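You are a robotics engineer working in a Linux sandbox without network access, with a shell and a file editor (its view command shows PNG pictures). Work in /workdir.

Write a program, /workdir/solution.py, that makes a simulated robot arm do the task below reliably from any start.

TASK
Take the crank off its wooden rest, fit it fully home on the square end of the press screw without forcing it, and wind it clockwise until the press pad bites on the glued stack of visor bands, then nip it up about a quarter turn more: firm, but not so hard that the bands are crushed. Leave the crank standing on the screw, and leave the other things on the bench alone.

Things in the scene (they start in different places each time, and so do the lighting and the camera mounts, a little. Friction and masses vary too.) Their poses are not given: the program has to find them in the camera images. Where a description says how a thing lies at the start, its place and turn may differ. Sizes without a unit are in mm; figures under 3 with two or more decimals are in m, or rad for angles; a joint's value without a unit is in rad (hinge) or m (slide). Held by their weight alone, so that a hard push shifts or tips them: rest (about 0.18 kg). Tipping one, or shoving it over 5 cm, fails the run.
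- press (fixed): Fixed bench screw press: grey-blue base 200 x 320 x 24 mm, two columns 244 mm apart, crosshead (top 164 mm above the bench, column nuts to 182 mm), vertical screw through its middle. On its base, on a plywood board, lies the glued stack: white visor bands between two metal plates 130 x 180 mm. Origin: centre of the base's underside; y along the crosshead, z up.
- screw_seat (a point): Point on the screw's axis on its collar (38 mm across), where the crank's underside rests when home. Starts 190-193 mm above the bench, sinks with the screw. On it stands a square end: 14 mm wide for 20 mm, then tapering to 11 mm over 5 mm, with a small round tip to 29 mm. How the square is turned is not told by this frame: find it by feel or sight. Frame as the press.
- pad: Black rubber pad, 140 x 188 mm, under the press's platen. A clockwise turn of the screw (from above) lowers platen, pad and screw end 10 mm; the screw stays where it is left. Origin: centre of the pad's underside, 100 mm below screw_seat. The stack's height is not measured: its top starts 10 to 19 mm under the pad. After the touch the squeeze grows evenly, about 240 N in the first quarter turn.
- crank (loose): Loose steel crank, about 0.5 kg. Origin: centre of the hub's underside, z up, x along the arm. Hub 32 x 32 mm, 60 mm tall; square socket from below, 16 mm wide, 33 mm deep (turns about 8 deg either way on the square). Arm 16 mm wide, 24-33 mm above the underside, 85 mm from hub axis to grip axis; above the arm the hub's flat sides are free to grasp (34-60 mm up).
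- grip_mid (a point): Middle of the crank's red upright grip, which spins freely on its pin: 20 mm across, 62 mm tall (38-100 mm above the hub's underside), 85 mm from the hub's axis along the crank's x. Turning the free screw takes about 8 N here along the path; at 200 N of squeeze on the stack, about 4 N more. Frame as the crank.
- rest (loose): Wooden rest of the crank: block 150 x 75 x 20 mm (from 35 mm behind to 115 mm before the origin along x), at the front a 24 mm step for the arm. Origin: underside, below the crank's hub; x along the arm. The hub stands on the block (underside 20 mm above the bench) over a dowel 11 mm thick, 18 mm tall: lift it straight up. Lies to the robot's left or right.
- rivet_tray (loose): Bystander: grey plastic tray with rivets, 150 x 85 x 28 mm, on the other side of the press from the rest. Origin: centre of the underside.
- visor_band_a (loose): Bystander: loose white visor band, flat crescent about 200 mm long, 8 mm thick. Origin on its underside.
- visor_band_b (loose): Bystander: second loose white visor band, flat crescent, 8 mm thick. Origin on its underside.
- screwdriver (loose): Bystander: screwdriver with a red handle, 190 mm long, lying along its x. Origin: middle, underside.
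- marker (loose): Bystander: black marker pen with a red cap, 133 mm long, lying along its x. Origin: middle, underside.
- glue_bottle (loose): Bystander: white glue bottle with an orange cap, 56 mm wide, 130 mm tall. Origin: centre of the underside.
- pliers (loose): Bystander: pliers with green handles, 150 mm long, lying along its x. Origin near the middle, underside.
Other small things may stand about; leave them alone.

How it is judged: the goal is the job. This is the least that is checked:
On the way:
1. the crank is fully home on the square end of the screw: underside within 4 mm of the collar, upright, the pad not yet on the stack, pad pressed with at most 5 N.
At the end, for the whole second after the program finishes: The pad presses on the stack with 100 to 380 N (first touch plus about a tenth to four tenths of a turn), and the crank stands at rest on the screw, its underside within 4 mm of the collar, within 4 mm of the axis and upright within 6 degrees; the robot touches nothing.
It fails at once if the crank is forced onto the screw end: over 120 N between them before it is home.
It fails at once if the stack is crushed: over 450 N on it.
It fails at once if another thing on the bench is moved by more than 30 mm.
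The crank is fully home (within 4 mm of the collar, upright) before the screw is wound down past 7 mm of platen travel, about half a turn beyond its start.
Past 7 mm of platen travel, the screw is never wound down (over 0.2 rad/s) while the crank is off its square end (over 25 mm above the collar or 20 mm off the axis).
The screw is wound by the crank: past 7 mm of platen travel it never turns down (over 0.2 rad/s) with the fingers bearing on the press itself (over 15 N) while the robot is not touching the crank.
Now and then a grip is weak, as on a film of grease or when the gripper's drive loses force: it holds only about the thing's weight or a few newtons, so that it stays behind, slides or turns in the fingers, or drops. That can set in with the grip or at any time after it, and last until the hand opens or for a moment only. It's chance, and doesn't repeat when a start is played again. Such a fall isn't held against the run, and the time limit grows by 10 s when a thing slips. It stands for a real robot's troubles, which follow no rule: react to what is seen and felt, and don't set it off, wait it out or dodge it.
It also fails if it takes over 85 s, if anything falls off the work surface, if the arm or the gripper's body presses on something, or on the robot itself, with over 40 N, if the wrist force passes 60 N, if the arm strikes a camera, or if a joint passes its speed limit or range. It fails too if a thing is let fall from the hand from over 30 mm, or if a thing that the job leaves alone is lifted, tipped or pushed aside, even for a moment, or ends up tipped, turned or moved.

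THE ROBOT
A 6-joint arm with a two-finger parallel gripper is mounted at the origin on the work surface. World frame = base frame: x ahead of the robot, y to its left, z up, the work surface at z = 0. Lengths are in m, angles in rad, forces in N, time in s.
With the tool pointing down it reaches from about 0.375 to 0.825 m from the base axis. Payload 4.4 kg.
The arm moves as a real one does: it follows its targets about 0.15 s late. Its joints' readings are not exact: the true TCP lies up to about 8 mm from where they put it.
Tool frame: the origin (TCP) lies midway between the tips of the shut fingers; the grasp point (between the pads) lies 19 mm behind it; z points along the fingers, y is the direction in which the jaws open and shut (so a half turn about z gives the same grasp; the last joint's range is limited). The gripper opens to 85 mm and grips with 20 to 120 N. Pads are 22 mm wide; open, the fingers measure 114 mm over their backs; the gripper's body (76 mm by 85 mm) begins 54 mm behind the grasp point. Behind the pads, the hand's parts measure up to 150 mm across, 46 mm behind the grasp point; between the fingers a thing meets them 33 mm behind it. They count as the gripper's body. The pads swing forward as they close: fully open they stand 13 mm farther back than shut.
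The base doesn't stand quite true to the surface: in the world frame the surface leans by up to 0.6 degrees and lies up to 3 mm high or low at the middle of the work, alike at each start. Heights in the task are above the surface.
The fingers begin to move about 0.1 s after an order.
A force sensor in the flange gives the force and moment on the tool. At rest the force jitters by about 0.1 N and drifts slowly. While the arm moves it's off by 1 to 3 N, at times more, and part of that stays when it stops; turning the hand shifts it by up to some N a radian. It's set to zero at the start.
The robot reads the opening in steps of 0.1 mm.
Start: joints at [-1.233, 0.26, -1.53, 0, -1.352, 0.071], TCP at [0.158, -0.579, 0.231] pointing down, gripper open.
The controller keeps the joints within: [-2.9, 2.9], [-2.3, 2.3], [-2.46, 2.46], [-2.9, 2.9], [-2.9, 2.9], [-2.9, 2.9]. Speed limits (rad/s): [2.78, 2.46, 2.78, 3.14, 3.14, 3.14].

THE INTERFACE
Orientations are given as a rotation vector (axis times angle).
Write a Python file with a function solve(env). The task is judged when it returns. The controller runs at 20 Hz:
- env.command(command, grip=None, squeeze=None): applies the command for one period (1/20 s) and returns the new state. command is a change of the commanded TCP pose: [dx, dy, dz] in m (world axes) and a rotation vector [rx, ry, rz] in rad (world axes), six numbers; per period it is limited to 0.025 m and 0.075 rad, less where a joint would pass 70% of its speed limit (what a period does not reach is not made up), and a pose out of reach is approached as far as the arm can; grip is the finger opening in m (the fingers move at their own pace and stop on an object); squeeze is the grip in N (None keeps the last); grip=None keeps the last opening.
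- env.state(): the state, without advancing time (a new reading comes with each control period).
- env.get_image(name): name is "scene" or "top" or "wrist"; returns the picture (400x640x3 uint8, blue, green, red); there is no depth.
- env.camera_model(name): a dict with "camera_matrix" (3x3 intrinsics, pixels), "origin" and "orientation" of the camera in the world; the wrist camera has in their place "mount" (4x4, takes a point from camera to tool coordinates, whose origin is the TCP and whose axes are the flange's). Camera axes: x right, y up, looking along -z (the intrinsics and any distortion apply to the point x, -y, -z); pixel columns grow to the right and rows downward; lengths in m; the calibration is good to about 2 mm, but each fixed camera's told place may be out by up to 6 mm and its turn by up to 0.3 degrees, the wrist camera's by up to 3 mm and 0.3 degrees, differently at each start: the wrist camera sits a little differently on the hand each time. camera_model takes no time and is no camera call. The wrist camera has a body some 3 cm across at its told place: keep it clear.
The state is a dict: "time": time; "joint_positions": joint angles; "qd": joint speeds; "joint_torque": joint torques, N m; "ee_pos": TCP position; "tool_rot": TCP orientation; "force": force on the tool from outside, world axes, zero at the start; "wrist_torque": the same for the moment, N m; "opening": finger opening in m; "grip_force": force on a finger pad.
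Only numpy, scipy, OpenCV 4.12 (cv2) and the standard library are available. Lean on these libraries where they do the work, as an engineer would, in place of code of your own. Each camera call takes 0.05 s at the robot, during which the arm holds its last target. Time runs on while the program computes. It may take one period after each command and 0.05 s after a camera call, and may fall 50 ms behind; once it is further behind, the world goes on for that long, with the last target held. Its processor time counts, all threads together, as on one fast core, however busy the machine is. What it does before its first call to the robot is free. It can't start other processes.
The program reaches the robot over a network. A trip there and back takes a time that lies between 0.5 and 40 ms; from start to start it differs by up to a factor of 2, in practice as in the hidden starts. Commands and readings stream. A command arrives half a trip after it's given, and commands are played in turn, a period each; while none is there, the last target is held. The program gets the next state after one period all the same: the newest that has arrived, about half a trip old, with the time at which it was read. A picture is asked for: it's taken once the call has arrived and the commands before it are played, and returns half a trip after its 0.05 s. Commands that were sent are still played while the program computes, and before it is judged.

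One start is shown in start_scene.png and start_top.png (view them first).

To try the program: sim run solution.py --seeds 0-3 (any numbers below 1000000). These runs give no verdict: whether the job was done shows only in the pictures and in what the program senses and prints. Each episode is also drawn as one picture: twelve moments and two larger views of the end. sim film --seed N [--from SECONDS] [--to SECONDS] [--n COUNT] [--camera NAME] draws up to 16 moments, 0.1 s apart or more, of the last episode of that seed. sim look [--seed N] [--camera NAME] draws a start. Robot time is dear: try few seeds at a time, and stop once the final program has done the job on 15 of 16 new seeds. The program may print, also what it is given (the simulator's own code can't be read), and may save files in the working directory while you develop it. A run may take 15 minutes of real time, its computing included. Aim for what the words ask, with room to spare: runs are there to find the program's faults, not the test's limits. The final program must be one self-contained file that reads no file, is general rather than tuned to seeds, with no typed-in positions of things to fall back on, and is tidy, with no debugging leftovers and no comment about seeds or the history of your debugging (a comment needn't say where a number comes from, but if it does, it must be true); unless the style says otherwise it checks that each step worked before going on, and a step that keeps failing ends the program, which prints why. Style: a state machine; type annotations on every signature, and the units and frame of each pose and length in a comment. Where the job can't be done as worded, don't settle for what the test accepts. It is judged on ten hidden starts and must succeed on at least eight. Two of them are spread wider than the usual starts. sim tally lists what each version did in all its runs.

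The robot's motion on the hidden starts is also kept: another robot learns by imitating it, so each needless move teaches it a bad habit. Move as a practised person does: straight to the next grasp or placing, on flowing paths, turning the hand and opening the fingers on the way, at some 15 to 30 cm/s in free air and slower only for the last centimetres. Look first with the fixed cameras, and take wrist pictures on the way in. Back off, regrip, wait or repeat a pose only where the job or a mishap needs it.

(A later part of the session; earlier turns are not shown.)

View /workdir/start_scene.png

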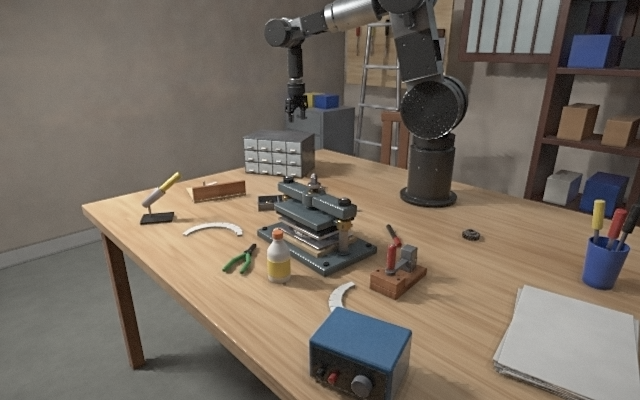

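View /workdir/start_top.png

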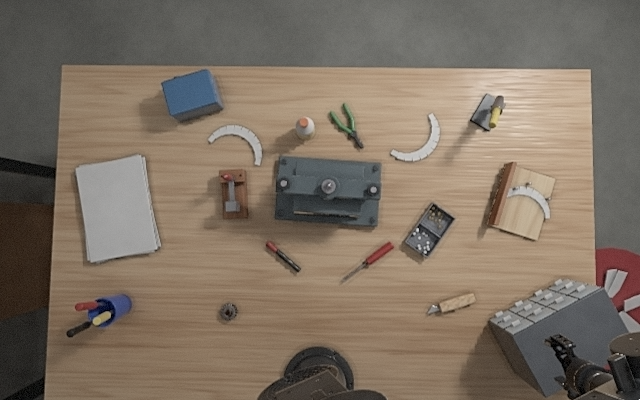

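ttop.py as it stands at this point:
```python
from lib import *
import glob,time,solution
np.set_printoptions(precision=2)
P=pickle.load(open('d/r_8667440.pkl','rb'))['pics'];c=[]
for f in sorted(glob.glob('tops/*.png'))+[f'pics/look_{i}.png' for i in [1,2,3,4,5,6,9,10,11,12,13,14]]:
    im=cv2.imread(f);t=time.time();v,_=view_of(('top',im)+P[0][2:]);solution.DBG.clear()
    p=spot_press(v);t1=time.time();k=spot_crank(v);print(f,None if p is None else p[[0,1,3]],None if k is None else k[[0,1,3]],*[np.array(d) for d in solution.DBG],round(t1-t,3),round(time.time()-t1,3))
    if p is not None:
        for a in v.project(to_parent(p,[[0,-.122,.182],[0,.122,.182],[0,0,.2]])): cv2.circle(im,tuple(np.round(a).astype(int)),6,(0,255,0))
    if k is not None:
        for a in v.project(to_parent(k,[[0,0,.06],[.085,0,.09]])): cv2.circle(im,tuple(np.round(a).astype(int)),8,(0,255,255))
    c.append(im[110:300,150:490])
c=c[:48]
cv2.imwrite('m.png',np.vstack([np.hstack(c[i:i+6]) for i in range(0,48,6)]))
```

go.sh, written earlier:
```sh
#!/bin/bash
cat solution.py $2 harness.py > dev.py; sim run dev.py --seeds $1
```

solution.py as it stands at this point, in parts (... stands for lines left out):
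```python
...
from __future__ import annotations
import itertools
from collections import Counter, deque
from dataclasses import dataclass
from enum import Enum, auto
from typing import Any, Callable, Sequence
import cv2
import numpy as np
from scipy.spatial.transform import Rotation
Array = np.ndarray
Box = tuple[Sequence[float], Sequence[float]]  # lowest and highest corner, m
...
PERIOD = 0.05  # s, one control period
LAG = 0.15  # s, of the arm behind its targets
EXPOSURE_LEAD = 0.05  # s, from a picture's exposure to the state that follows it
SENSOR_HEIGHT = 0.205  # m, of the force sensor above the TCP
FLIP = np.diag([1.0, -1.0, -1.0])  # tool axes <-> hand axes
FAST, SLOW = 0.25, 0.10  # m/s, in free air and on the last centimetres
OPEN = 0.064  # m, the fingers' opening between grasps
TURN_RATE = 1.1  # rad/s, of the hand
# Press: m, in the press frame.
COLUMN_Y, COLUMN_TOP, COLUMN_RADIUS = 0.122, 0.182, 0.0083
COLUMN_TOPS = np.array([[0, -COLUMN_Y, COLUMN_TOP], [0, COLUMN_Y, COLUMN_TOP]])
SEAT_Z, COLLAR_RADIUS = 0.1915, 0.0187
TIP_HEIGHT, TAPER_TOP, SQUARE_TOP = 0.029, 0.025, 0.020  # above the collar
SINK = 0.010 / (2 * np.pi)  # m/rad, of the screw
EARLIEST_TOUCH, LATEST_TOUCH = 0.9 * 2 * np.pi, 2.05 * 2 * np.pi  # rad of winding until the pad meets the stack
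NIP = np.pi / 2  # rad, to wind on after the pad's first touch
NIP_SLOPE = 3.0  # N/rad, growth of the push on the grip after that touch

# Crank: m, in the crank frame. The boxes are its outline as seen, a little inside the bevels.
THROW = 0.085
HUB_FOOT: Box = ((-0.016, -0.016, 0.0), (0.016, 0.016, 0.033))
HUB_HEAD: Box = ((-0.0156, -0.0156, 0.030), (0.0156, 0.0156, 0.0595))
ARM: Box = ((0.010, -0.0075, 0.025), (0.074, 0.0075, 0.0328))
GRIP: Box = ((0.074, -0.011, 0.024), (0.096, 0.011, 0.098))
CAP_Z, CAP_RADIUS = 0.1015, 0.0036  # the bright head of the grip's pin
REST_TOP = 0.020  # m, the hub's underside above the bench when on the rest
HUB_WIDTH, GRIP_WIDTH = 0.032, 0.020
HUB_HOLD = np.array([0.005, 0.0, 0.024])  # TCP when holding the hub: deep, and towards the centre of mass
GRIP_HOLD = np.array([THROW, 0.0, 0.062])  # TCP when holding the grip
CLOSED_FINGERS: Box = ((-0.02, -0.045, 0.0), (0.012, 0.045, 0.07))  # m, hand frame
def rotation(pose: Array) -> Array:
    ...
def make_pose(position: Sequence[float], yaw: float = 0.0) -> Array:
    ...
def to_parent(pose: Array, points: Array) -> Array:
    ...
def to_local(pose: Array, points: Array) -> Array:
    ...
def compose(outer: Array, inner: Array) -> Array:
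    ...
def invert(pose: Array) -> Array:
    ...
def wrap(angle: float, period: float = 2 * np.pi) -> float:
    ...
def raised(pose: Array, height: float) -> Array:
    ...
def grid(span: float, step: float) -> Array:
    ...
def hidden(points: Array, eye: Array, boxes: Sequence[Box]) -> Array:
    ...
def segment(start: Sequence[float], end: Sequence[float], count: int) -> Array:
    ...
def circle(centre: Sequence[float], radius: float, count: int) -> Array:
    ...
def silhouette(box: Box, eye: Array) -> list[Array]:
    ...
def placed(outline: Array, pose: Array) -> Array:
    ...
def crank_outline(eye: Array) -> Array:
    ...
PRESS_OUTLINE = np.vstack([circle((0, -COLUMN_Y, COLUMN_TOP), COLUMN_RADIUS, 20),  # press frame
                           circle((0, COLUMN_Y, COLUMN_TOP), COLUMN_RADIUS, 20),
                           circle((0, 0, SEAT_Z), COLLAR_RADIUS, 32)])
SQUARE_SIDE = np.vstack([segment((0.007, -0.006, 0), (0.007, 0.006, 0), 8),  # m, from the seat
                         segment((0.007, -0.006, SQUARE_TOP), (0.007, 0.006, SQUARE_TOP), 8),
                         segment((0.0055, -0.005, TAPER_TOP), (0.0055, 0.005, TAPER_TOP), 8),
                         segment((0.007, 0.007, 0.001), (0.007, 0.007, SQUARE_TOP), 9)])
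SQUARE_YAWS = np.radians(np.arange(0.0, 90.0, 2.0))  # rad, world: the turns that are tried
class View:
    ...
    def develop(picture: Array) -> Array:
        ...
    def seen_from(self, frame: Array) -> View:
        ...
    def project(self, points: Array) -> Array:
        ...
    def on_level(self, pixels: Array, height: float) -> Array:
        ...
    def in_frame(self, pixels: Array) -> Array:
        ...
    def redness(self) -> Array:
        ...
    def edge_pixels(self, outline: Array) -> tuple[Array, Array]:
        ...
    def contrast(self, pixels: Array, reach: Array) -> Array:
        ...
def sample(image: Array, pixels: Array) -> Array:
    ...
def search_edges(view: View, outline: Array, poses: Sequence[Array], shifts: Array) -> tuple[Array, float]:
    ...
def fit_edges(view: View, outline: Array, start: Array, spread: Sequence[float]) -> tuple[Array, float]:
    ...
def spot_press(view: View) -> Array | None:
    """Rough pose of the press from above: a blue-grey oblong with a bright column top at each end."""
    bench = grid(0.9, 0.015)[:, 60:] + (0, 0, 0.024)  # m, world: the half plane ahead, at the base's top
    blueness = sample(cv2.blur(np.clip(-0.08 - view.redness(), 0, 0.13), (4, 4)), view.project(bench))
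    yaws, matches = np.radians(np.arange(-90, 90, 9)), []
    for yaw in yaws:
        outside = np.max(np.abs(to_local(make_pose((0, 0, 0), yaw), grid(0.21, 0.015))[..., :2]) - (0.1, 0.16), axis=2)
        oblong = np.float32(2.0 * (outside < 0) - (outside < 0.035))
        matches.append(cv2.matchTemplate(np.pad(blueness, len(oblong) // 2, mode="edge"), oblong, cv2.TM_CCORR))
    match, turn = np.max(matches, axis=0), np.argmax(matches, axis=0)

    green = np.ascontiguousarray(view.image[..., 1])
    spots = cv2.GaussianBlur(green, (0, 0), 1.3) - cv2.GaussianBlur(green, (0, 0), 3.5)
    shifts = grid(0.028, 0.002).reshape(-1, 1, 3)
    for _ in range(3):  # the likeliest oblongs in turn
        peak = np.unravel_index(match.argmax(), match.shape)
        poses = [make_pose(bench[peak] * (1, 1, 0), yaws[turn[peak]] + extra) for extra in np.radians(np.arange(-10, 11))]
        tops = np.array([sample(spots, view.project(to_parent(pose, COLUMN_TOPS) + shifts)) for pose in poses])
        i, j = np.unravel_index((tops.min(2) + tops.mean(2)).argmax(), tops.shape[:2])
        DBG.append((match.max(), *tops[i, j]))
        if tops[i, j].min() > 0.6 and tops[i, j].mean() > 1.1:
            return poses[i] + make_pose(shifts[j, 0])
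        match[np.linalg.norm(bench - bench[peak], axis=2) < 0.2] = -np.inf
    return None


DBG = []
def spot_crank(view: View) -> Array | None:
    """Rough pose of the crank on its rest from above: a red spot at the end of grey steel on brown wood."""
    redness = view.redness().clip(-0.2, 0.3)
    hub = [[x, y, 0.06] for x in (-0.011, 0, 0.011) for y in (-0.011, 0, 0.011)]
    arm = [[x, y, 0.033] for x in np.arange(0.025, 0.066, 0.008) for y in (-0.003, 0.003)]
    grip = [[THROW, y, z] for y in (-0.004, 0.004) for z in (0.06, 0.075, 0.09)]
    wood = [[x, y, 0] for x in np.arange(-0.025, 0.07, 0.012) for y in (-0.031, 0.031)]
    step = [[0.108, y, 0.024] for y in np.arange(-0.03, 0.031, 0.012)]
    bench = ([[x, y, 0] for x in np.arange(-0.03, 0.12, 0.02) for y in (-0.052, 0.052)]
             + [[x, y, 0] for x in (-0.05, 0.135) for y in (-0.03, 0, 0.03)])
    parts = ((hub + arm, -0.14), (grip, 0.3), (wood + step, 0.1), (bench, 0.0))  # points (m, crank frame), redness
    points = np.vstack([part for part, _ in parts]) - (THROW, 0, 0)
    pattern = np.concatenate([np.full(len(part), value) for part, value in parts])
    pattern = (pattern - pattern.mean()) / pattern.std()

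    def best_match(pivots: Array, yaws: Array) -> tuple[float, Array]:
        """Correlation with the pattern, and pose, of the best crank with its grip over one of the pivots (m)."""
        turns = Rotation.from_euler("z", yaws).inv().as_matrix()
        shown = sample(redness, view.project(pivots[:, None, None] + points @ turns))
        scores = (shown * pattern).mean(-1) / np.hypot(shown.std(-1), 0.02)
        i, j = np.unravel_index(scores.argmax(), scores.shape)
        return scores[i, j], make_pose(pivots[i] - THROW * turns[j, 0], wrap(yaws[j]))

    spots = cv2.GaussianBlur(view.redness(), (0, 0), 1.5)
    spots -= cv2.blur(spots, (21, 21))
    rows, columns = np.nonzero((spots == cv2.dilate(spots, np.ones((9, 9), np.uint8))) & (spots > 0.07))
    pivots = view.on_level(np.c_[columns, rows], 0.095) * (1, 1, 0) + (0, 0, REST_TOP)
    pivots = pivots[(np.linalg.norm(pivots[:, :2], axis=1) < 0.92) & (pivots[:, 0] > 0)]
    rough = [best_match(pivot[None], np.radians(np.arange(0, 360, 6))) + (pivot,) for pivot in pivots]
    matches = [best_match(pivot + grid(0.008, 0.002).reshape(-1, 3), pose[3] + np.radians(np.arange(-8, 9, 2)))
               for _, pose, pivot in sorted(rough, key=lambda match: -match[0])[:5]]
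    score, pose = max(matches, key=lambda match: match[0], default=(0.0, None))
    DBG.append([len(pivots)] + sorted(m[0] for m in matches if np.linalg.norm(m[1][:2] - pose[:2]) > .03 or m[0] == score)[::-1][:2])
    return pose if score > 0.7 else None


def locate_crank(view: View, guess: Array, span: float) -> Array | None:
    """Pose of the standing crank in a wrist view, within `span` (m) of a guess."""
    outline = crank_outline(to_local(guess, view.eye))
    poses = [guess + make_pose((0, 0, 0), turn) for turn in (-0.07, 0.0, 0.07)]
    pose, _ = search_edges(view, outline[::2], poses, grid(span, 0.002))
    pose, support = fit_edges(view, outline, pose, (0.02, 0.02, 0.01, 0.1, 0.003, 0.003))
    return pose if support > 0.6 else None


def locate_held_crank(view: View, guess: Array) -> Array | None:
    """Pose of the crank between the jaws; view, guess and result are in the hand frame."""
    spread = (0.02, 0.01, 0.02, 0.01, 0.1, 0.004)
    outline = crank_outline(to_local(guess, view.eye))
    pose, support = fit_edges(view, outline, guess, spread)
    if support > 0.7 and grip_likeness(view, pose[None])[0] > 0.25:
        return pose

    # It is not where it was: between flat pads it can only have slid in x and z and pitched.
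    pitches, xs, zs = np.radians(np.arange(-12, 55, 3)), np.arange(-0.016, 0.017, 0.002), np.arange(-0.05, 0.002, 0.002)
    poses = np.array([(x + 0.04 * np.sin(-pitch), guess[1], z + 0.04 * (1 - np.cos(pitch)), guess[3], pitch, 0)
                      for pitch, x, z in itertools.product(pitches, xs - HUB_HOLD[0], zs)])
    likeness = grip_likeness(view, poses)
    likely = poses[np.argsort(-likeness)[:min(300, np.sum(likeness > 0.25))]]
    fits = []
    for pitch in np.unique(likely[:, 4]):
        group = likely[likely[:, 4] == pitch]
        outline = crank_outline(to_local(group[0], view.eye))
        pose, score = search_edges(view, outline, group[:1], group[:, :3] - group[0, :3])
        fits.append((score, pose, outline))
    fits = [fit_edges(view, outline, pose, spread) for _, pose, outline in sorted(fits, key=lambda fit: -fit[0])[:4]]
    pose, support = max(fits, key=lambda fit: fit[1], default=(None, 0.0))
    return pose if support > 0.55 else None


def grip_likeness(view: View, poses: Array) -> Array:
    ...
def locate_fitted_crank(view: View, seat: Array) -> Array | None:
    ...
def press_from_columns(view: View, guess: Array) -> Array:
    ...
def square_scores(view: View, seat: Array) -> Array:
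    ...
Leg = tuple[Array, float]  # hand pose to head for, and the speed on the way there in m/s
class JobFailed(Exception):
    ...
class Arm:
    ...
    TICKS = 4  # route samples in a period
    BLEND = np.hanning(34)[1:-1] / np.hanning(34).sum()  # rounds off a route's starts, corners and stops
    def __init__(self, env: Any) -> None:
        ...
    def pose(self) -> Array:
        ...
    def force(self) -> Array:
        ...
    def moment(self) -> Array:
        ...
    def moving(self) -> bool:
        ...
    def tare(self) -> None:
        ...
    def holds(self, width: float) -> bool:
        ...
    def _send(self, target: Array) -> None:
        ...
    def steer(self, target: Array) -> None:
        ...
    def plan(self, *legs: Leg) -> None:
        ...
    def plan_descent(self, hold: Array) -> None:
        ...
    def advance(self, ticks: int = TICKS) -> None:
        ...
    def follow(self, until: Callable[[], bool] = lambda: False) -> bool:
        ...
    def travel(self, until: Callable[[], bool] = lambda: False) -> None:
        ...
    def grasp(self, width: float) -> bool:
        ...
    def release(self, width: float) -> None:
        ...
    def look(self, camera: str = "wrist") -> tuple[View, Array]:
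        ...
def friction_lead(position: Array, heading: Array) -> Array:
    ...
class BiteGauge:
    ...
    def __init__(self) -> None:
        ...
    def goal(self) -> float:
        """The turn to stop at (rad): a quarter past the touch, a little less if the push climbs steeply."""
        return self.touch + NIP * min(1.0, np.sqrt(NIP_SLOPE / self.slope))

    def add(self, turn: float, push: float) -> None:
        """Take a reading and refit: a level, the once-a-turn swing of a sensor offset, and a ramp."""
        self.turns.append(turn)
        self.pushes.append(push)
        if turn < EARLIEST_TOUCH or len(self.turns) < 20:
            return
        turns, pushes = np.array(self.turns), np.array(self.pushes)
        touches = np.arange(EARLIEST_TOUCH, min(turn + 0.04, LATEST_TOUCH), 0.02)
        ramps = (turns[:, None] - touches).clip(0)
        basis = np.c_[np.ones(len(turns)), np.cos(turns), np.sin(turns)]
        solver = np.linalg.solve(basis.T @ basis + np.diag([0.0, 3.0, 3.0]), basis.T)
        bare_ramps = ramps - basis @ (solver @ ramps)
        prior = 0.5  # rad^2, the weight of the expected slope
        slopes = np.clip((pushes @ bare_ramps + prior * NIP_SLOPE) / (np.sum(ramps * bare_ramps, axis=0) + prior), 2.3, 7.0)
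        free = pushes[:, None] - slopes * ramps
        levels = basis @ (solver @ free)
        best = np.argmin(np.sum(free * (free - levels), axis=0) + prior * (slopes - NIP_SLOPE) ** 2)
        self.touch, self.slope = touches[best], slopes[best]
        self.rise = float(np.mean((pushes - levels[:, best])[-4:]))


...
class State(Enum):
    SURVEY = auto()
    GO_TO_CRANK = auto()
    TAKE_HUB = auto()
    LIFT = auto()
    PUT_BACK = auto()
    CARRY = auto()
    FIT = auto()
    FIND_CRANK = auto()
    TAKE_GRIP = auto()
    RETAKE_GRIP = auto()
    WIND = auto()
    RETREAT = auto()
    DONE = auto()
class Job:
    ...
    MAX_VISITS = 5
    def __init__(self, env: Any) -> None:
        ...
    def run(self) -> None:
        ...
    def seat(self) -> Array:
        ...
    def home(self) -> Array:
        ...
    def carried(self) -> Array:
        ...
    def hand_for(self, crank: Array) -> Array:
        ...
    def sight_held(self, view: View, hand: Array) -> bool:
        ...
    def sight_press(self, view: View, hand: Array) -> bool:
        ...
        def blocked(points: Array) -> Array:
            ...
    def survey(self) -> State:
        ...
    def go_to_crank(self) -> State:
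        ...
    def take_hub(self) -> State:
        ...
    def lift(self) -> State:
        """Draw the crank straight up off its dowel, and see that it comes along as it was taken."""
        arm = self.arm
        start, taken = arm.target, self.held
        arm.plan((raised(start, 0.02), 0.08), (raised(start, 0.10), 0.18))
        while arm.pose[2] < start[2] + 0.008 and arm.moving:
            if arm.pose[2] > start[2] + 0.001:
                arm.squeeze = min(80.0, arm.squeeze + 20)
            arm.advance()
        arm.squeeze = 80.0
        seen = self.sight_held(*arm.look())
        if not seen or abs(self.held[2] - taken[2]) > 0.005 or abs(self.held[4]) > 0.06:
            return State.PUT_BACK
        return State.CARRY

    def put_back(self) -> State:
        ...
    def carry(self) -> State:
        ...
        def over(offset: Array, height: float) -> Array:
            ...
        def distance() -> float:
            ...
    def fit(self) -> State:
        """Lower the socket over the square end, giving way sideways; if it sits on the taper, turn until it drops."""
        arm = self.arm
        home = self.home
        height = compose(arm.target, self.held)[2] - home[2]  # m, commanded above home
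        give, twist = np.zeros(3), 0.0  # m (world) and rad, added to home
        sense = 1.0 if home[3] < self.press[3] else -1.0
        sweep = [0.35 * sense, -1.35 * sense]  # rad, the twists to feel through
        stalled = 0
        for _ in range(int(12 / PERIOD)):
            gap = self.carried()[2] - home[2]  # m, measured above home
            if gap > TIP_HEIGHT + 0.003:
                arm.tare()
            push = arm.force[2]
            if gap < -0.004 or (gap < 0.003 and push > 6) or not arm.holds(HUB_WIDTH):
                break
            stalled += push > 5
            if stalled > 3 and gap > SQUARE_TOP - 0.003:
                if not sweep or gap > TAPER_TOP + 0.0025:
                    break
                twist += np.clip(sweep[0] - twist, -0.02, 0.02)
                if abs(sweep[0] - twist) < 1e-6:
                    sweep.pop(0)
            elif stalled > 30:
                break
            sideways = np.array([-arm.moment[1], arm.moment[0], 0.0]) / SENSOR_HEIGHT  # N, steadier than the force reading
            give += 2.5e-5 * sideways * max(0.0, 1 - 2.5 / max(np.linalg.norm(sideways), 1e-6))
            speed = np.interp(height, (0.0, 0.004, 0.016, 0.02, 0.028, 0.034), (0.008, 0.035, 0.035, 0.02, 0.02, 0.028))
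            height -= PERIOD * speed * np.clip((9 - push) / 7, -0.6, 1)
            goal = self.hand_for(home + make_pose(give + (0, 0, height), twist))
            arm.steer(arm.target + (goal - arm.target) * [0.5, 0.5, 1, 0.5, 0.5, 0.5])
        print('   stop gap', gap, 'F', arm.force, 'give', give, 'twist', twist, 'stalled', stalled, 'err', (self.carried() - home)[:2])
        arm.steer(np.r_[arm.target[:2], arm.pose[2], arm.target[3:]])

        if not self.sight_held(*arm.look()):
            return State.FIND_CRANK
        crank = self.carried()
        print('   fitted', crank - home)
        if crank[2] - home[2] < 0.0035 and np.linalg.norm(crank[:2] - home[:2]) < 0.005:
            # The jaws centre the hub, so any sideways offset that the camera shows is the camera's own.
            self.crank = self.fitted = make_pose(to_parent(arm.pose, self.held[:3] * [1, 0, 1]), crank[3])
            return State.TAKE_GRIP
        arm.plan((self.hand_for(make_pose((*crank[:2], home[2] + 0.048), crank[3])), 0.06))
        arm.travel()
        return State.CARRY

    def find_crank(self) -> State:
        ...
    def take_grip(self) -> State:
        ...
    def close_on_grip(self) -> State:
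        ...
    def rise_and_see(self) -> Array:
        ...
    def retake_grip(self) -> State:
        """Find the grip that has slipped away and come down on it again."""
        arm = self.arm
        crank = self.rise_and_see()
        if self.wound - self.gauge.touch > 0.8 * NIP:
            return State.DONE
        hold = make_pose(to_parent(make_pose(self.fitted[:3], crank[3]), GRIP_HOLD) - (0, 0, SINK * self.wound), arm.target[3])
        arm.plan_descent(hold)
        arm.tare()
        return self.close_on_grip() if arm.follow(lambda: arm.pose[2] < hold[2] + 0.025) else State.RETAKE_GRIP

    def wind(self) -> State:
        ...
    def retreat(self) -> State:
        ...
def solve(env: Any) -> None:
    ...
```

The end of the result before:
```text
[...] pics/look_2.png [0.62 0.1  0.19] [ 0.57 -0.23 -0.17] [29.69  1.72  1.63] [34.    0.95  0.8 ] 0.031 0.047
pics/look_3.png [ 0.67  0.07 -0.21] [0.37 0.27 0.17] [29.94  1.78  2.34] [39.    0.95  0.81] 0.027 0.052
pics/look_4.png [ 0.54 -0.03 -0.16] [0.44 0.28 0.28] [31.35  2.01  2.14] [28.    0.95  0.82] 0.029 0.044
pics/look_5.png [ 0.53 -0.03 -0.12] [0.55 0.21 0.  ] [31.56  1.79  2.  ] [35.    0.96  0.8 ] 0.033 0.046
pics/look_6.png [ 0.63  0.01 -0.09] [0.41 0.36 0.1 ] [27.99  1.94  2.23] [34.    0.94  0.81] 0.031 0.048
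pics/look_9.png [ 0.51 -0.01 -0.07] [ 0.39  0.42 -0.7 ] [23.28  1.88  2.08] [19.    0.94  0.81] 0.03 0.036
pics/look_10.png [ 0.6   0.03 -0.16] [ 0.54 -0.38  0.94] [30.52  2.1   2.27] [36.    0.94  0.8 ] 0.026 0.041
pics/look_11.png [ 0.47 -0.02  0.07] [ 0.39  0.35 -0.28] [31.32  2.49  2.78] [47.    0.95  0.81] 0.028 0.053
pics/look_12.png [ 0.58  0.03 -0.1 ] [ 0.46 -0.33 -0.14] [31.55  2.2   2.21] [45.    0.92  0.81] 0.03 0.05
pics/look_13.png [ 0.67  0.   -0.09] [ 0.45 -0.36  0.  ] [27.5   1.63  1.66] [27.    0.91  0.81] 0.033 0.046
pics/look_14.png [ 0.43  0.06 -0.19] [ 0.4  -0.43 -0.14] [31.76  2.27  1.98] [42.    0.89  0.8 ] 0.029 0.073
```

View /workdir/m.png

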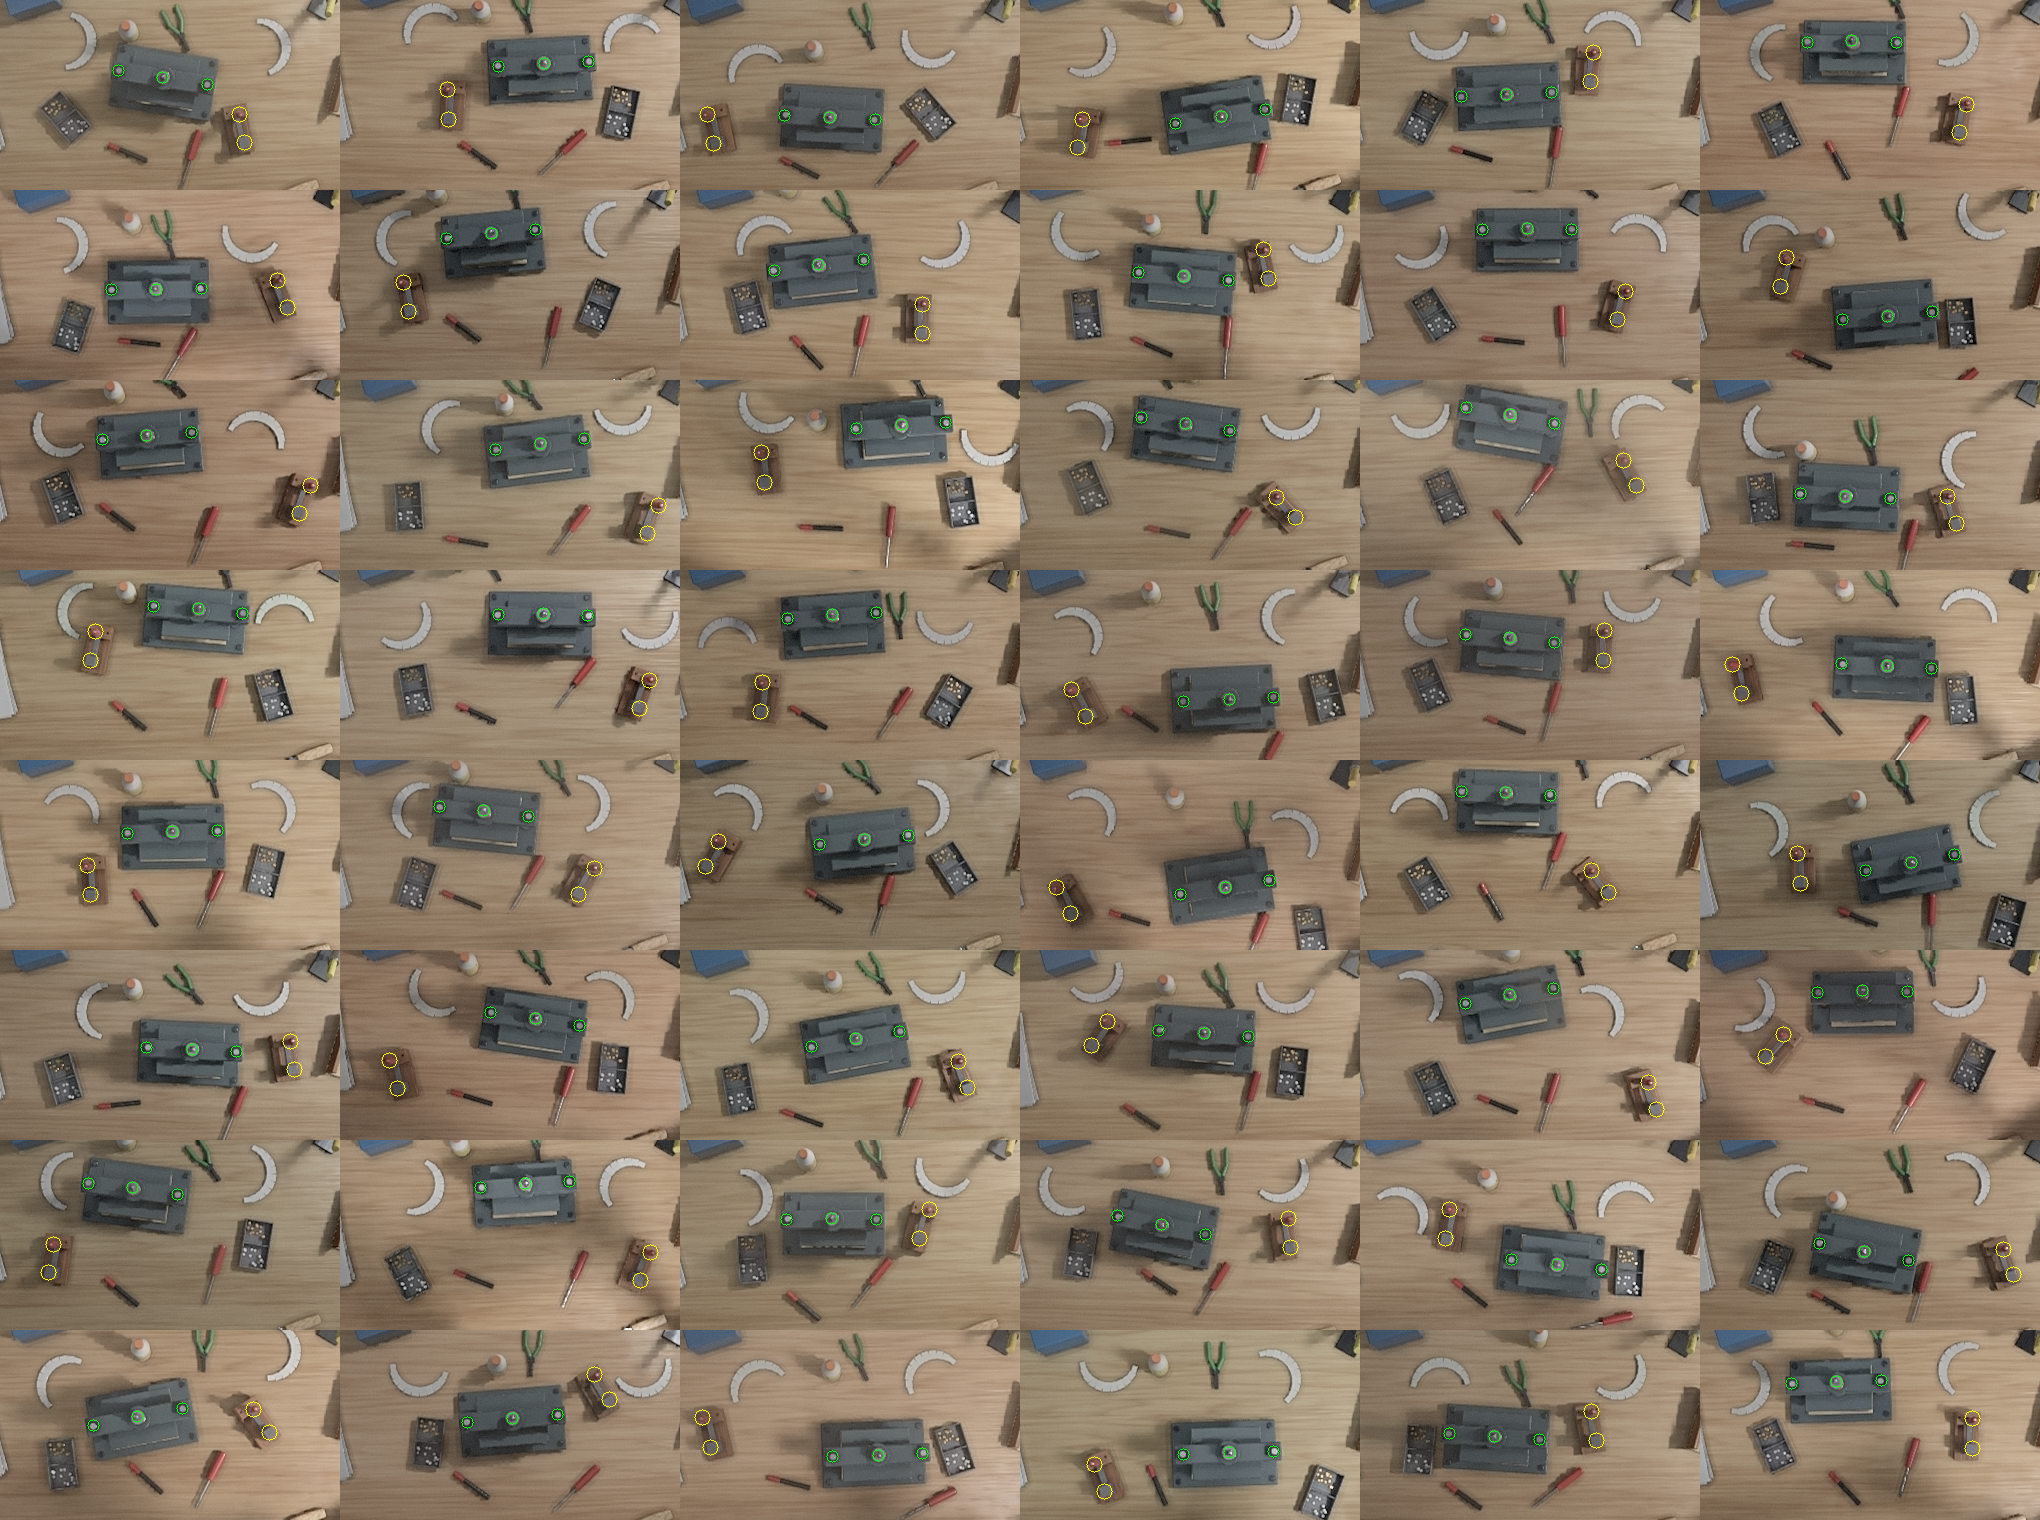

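```bash
cd /workdir; python3 - <<'E'
s=open('solution.py').read()
s=s.replace("hub = [[x, y, 0.06] for x in (-0.011, 0, 0.011) for y in (-0.011, 0, 0.011)]","hub = [[x, y, z] for x in (-0.011, 0.011) for y in (-0.011, 0, 0.011) for z in (0.02, 0.06)]")
s=s.replace("wood = [[x, y, 0] for x in np.arange(-0.025, 0.07, 0.012) for y in (-0.031, 0.031)]","wood = [[x, y, 0] for x in (-0.028, 0.025, 0.035, 0.045, 0.055, 0.065) for y in (-0.031, 0.031)]")
s=s.replace("for _ in range(3):  # the likeliest","for _ in range(5):  # the likeliest")
s=s.replace("for turn in (-0.07, 0.0, 0.07)]","for turn in (-0.12, -0.06, 0.0, 0.06, 0.12)]")
s=s.replace('''    spread = (0.02, 0.01, 0.02, 0.01, 0.1, 0.004)
''','''    spread = (0.02, 0.01, 0.02, 0.004, 0.1, 0.003)
    guess = guess * (1, 1, 1, 0, 1, 0)  # the jaws square the hub up in yaw and roll
''')
s=s.replace('''NIP = np.pi / 2  # rad, to wind on after the pad's first touch
NIP_SLOPE = 3.0  # N/rad, growth of the push on the grip after that touch
''','''NIP_PUSH = 4.8  # N more on the grip: the 240 N squeeze of a quarter turn past first touch
NIP_SLOPE = 4.2  # N/rad, the usual growth of that push once the pad bites
''')
s=s.replace('''        """The turn to stop at (rad): a quarter past the touch, a little less if the push climbs steeply."""
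        return self.touch + NIP * min(1.0, np.sqrt(NIP_SLOPE / self.slope))''','''        """The turn to stop at (rad), where the push will have grown as in a quarter turn's nip."""
        return self.touch + NIP_PUSH / self.slope''')
s=s.replace("prior), 2.3, 7.0)","prior), 2.7, 5.5)")
s=s.replace("self.wound - self.gauge.touch > 0.8 * NIP","self.gauge.rise > 0.8 * NIP_PUSH")
s=s.replace('''        start, taken = arm.target, self.held
        arm.plan((raised(start, 0.02), 0.08), (raised(start, 0.10), 0.18))
        while arm.pose[2] < start[2] + 0.008 and arm.moving:
            if arm.pose[2] > start[2] + 0.001:
''','''        start, floor, taken = arm.target, arm.pose[2], self.held
        # The shoulder is slow to reverse, which would draw the hand towards the base: lean the first part outwards.
        leaning = start + make_pose(0.005 * start[:3] * (1, 1, 0) / np.linalg.norm(start[:2]))
        arm.plan((raised(leaning, 0.005), 0.08), (raised(leaning, 0.02), 0.08), (raised(start, 0.06), 0.18), (raised(start, 0.10), 0.2))
        while arm.pose[2] < floor + 0.008 and arm.moving:
            if arm.pose[2] > floor + 0.0005:
''')
s=s.replace("if gap < -0.004 or","if gap < -0.007 or").replace("(0.0, 0.004, 0.016, 0.02, 0.028, 0.034), (0.008,","(-0.001, 0.003, 0.016, 0.02, 0.028, 0.034), (0.009,")
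open('solution.py','w').write(s)
E
python3 ttop.py | awk '{print}' | sed 's/\[ */[/g' | cut -c1-140 | tail -16; ./go.sh 5,7,8
```

```text
tops/146.png [0.51  0.09 -0.09] [0.49 -0.21  0.21] [27.48  1.65  1.65] [30.    0.95  0.78] 0.023 0.036
tops/147.png [0.66 0.08 0.02] [0.47 -0.31  0.07] [29.59  2.33  2.31] [28.    0.95  0.8 ] 0.026 0.04
tops/148.png [0.57 0.09 0.09] [0.4  -0.41  0.56] [29.72  1.78  1.68] [34.    0.94  0.76] 0.027 0.045
tops/149.png [0.66 0.05 0.07] [0.51 -0.24  0.42] [28.89  1.96  1.8 ] [41.    0.95  0.78] 0.029 0.045
pics/look_1.png [0.65 -0.02 -0.16] [0.33 0.36 0.1 ] [31.77  2.13  2.45] [43.    0.97  0.79] 0.031 0.047
pics/look_2.png [0.62 0.1  0.19] [0.57 -0.23 -0.1 ] [29.69  1.72  1.63] [34.    0.95  0.78] 0.031 0.046
pics/look_3.png [0.67  0.07 -0.21] [0.37 0.27 0.17] [29.94  1.78  2.34] [39.    0.97  0.78] 0.029 0.041
pics/look_4.png [0.54 -0.03 -0.16] [0.45 0.28 0.31] [31.35  2.01  2.14] [28.    0.96  0.8 ] 0.026 0.035
pics/look_5.png [0.53 -0.03 -0.12] [0.55  0.21 -0.03] [31.56  1.79  2.  ] [35.    0.95  0.79] 0.026 0.049
pics/look_6.png [0.63  0.01 -0.09] [0.42 0.36 0.14] [27.99  1.94  2.23] [34.    0.97  0.79] 0.038 0.047
pics/look_9.png [0.51 -0.01 -0.07] [0.39  0.42 -0.7 ] [23.28  1.88  2.08] [19.    0.95  0.77] 0.034 0.041
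pics/look_10.png [0.6   0.03 -0.16] [0.54 -0.38  0.94] [30.52  2.1   2.27] [36.    0.94  0.78] 0.032 0.052
pics/look_11.png [0.47 -0.02  0.07] [0.39  0.35 -0.21] [31.32  2.49  2.78] [47.    0.97  0.78] 0.03 0.058
pics/look_12.png [0.58  0.03 -0.1 ] [0.46 -0.33 -0.1 ] [31.55  2.2   2.21] [45.    0.94  0.77] 0.033 0.054
pics/look_13.png [0.67  0.   -0.09] [0.45 -0.36  0.  ] [27.5   1.63  1.66] [27.    0.93  0.78] 0.029 0.042
pics/look_14.png [0.43  0.06 -0.19] [0.4  -0.43 -0.14] [31.76  2.27  1.98] [42.    0.92  0.76] 0.03 0.045
seed 5: ran (25.42 s, 0.07 s of it while the program computed)
  peaks (forces smoothed over 0.04 s; joint_speed as a share of its limit): {'wrist_N': 27.46, 'joint_speed': 0.2}
  printed:
      0.0 s  SURVEY
      0.1 s  GO_TO_CRANK
      5.2 s  TAKE_HUB
       crank [0.4158 0.3624 0.0229 0.1811 0.0002 0.0003]
       crank [ 0.4158  0.3627  0.022   0.1785  0.0007 -0.0005]
      6.7 s  LIFT
       held [-0.0058 -0.0004 -0.0245 -0.0037  0.0089  0.0032]
      7.5 s  CARRY
       held [-0.0059 -0.0004 -0.0245 -0.003   0.0097  0.004 ]
       press [0.6369 0.0091 0.1944] -0.09605764365125906 0.9 72 hand [0.5971 0.1009 0.278  0.2157]
       square 80.0 0.24
       held [-0.006  -0.0003 -0.0239 -0.0028  0.0111  0.003 ]
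       press [0.6372 0.0098 0.1946] -0.09602147947874806 0.93 72 hand [0.6059 0.0806 0.2749 0.2178]
       square 80.0 0.22
       held [-0.0058 -0.0004 -0.0246 -0.0032  0.0087  0.0036]
       press [0.6373 0.0091 0.1945] -0.10274874179627122 0.9 72 hand [0.6168 0.0593 0.2742 0.1967]
       square 80.0 0.2
       held [-0.0061 -0.0005 -0.0245 -0.0042  0.0122  0.0025]
       press [0.6381 0.0103 0.1956] -0.0933051926396245 0.94 52 hand [ 0.6419  0.0083  0.2641 -0.1577]
     10.6 s  FIT
       stop gap -0.0010047944725462 F [-3.8005  0.1735 17.2119] give [-0.0005  0.0001  0.    ] twist 0.0 stalled 0 err [-0.0002 -0.0006]
       held [-0.0063 -0.0005 -0.0246 -0.0048  0.0144  0.002 ]
       fitted [-0.0003 -0.0007 -0.0011 -0.0002  0.0128  0.0012]
     12.5 s  TAKE_GRIP
     14.1 s  WIND
       wound 2.05846293455795 touch 1.8835775483078923 rise 4.587651660492046 slope 4.280916182701394 level 8.81939059243432
     22.9 s  RETREAT
       on screw [-0.0012 -0.0004 -0.001 ] -0.10551231521957227
    Nipped 0.16 turn past first touch
    LOG d/r_9196174.pkl
seed 7: ran (21.04 s, 0.14 s of it while the program computed)
  peaks (forces smoothed over 0.04 s; joint_speed as a share of its limit): {'wrist_N': 29.34, 'joint_speed': 0.44}
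  printed:
      0.0 s  SURVEY
      0.1 s  GO_TO_CRANK
      2.7 s  TAKE_HUB
       crank [ 0.5602 -0.3469  0.026   0.913  -0.     -0.0009]
       crank [ 0.5592 -0.3461  0.0239  0.8891  0.0012 -0.0032]
      4.3 s  LIFT
       held [-0.0056  0.0013 -0.0255 -0.0027  0.01    0.0016]
      5.1 s  CARRY
       held [-0.0062  0.001  -0.0255 -0.004   0.0158  0.0004]
       press [0.5957 0.0418 0.2108] -0.21738809566918132 0.52 52 hand [ 0.5995 -0.056   0.2806  0.1141]
       press [0.6025 0.0496 0.1884] -0.07879730544097105 0.4 52 hand [ 0.5995 -0.056   0.2806  0.1141]
       held [-0.0057  0.0011 -0.0253 -0.0032  0.0115  0.    ]
       press [0.6047 0.0508 0.198 ] -0.11277066512555296 0.97 72 hand [ 0.6011 -0.0329  0.2802  0.1114]
       square 59.99999999999999 0.18
       held [-0.0056  0.0011 -0.0252 -0.0025  0.0104  0.0005]
       press [0.6046 0.0509 0.1977] -0.11346770879138698 0.97 72 hand [ 0.6013 -0.0106  0.2745  0.1118]
       square 54.0 0.21
       held [-0.006   0.0011 -0.0254 -0.0034  0.0141  0.0013]
       press [0.6046 0.0509 0.1977] -0.11598330068143856 0.97 72 hand [0.6031 0.0061 0.272  0.0884]
       square 54.0 0.22
       held [-0.0051  0.0014 -0.0248 -0.003   0.0067  0.0018]
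       press [0.6051 0.051  0.1978] -0.11055356519880868 1.0 52 hand [ 0.6072  0.0463  0.2692 -0.6029]
      8.4 s  FIT
       stop gap -0.0009425148667250582 F [-1.9515 -0.9924 13.1687] give [0. 0. 0.] twist 0.0 stalled 0 err [-0.0001 -0.0004]
       held [-0.0056  0.0007 -0.0249 -0.0013  0.0125 -0.0027]
       fitted [-0.0007 -0.0007 -0.0011  0.0023  0.0111 -0.0034]
     10.2 s  TAKE_GRIP
     11.9 s  WIND
       wound 1.5355812173504846 touch 1.3806479281375137 rise 4.581912797872079 slope 4.737282092389776 level 8.898506423857928
     18.6 s  RETREAT
       on screw [-0.0002  0.0006  0.0004] -0.07353959355834405
    Nipped 0.14 turn past first touch
    LOG d/r_9185586.pkl
seed 8: ran (23.78 s, 0.14 s of it while the program computed)
  peaks (forces smoothed over 0.04 s; joint_speed as a share of its limit): {'wrist_N': 27.96, 'joint_speed': 0.28}
  printed:
      0.0 s  SURVEY
      0.1 s  GO_TO_CRANK
      5.0 s  TAKE_HUB
       crank [ 0.3827  0.3354  0.0259 -0.1625  0.0005  0.001 ]
       crank [ 0.3829  0.3356  0.025  -0.1664  0.0019  0.0006]
      6.5 s  LIFT
       held [-0.0051  0.0012 -0.025  -0.0052  0.0036  0.0018]
      7.3 s  CARRY
       held [-0.0052  0.0018 -0.0249 -0.0082  0.0051  0.0043]
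       press [ 0.4787 -0.0279  0.1959] 0.10731746189138139 0.96 72 hand [0.4592 0.0605 0.2797 0.0262]
       square 18.0 0.23
       held [-0.0055  0.0016 -0.025  -0.0075  0.0075  0.0039]
       press [ 0.479  -0.028   0.1962] 0.10683448272703153 0.96 72 hand [0.4639 0.0374 0.2769 0.0286]
       square 18.0 0.18
       held [-0.0061  0.0013 -0.0254 -0.0079  0.0124  0.0023]
       press [ 0.4799 -0.0287  0.1963] 0.11386553324001451 0.93 72 hand [0.4683 0.0139 0.273  0.0491]
       square 16.0 0.18
       held [-0.0062  0.0014 -0.0255 -0.008   0.0139  0.0031]
       press [ 0.4797 -0.0274  0.1966] 0.10633703331201086 0.98 51 hand [ 0.4847 -0.0288  0.267   0.3146]
     10.2 s  FIT
       stop gap -0.0024643976538687717 F [-7.6221 -1.3363 16.6774] give [-0.0004 -0.0001  0.    ] twist 0.0 stalled 0 err [-0.0002 -0.0004]
       held [-0.0063  0.0011 -0.0253 -0.0082  0.0151  0.001 ]
       fitted [-0.0002 -0.0006 -0.0024 -0.0002  0.0139  0.0008]
     12.3 s  TAKE_GRIP
     14.0 s  WIND
       wound 1.6667391186111922 touch 1.4697746962689733 rise 4.572650997130836 slope 3.7785376171156053 level 8.924804732618512
     21.3 s  RETREAT
       on screw [-0.0017  0.001   0.0008] -0.11043185252349375
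    Nipped 0.18 turn past first touch
    LOG d/r_9199317.pkl
seed 5 drawn, picture: /workdir/pics/film_17_5.png
seed 7 drawn, picture: /workdir/pics/film_17_7.png
seed 8 drawn, picture: /workdir/pics/film_17_8.png
3 run
```

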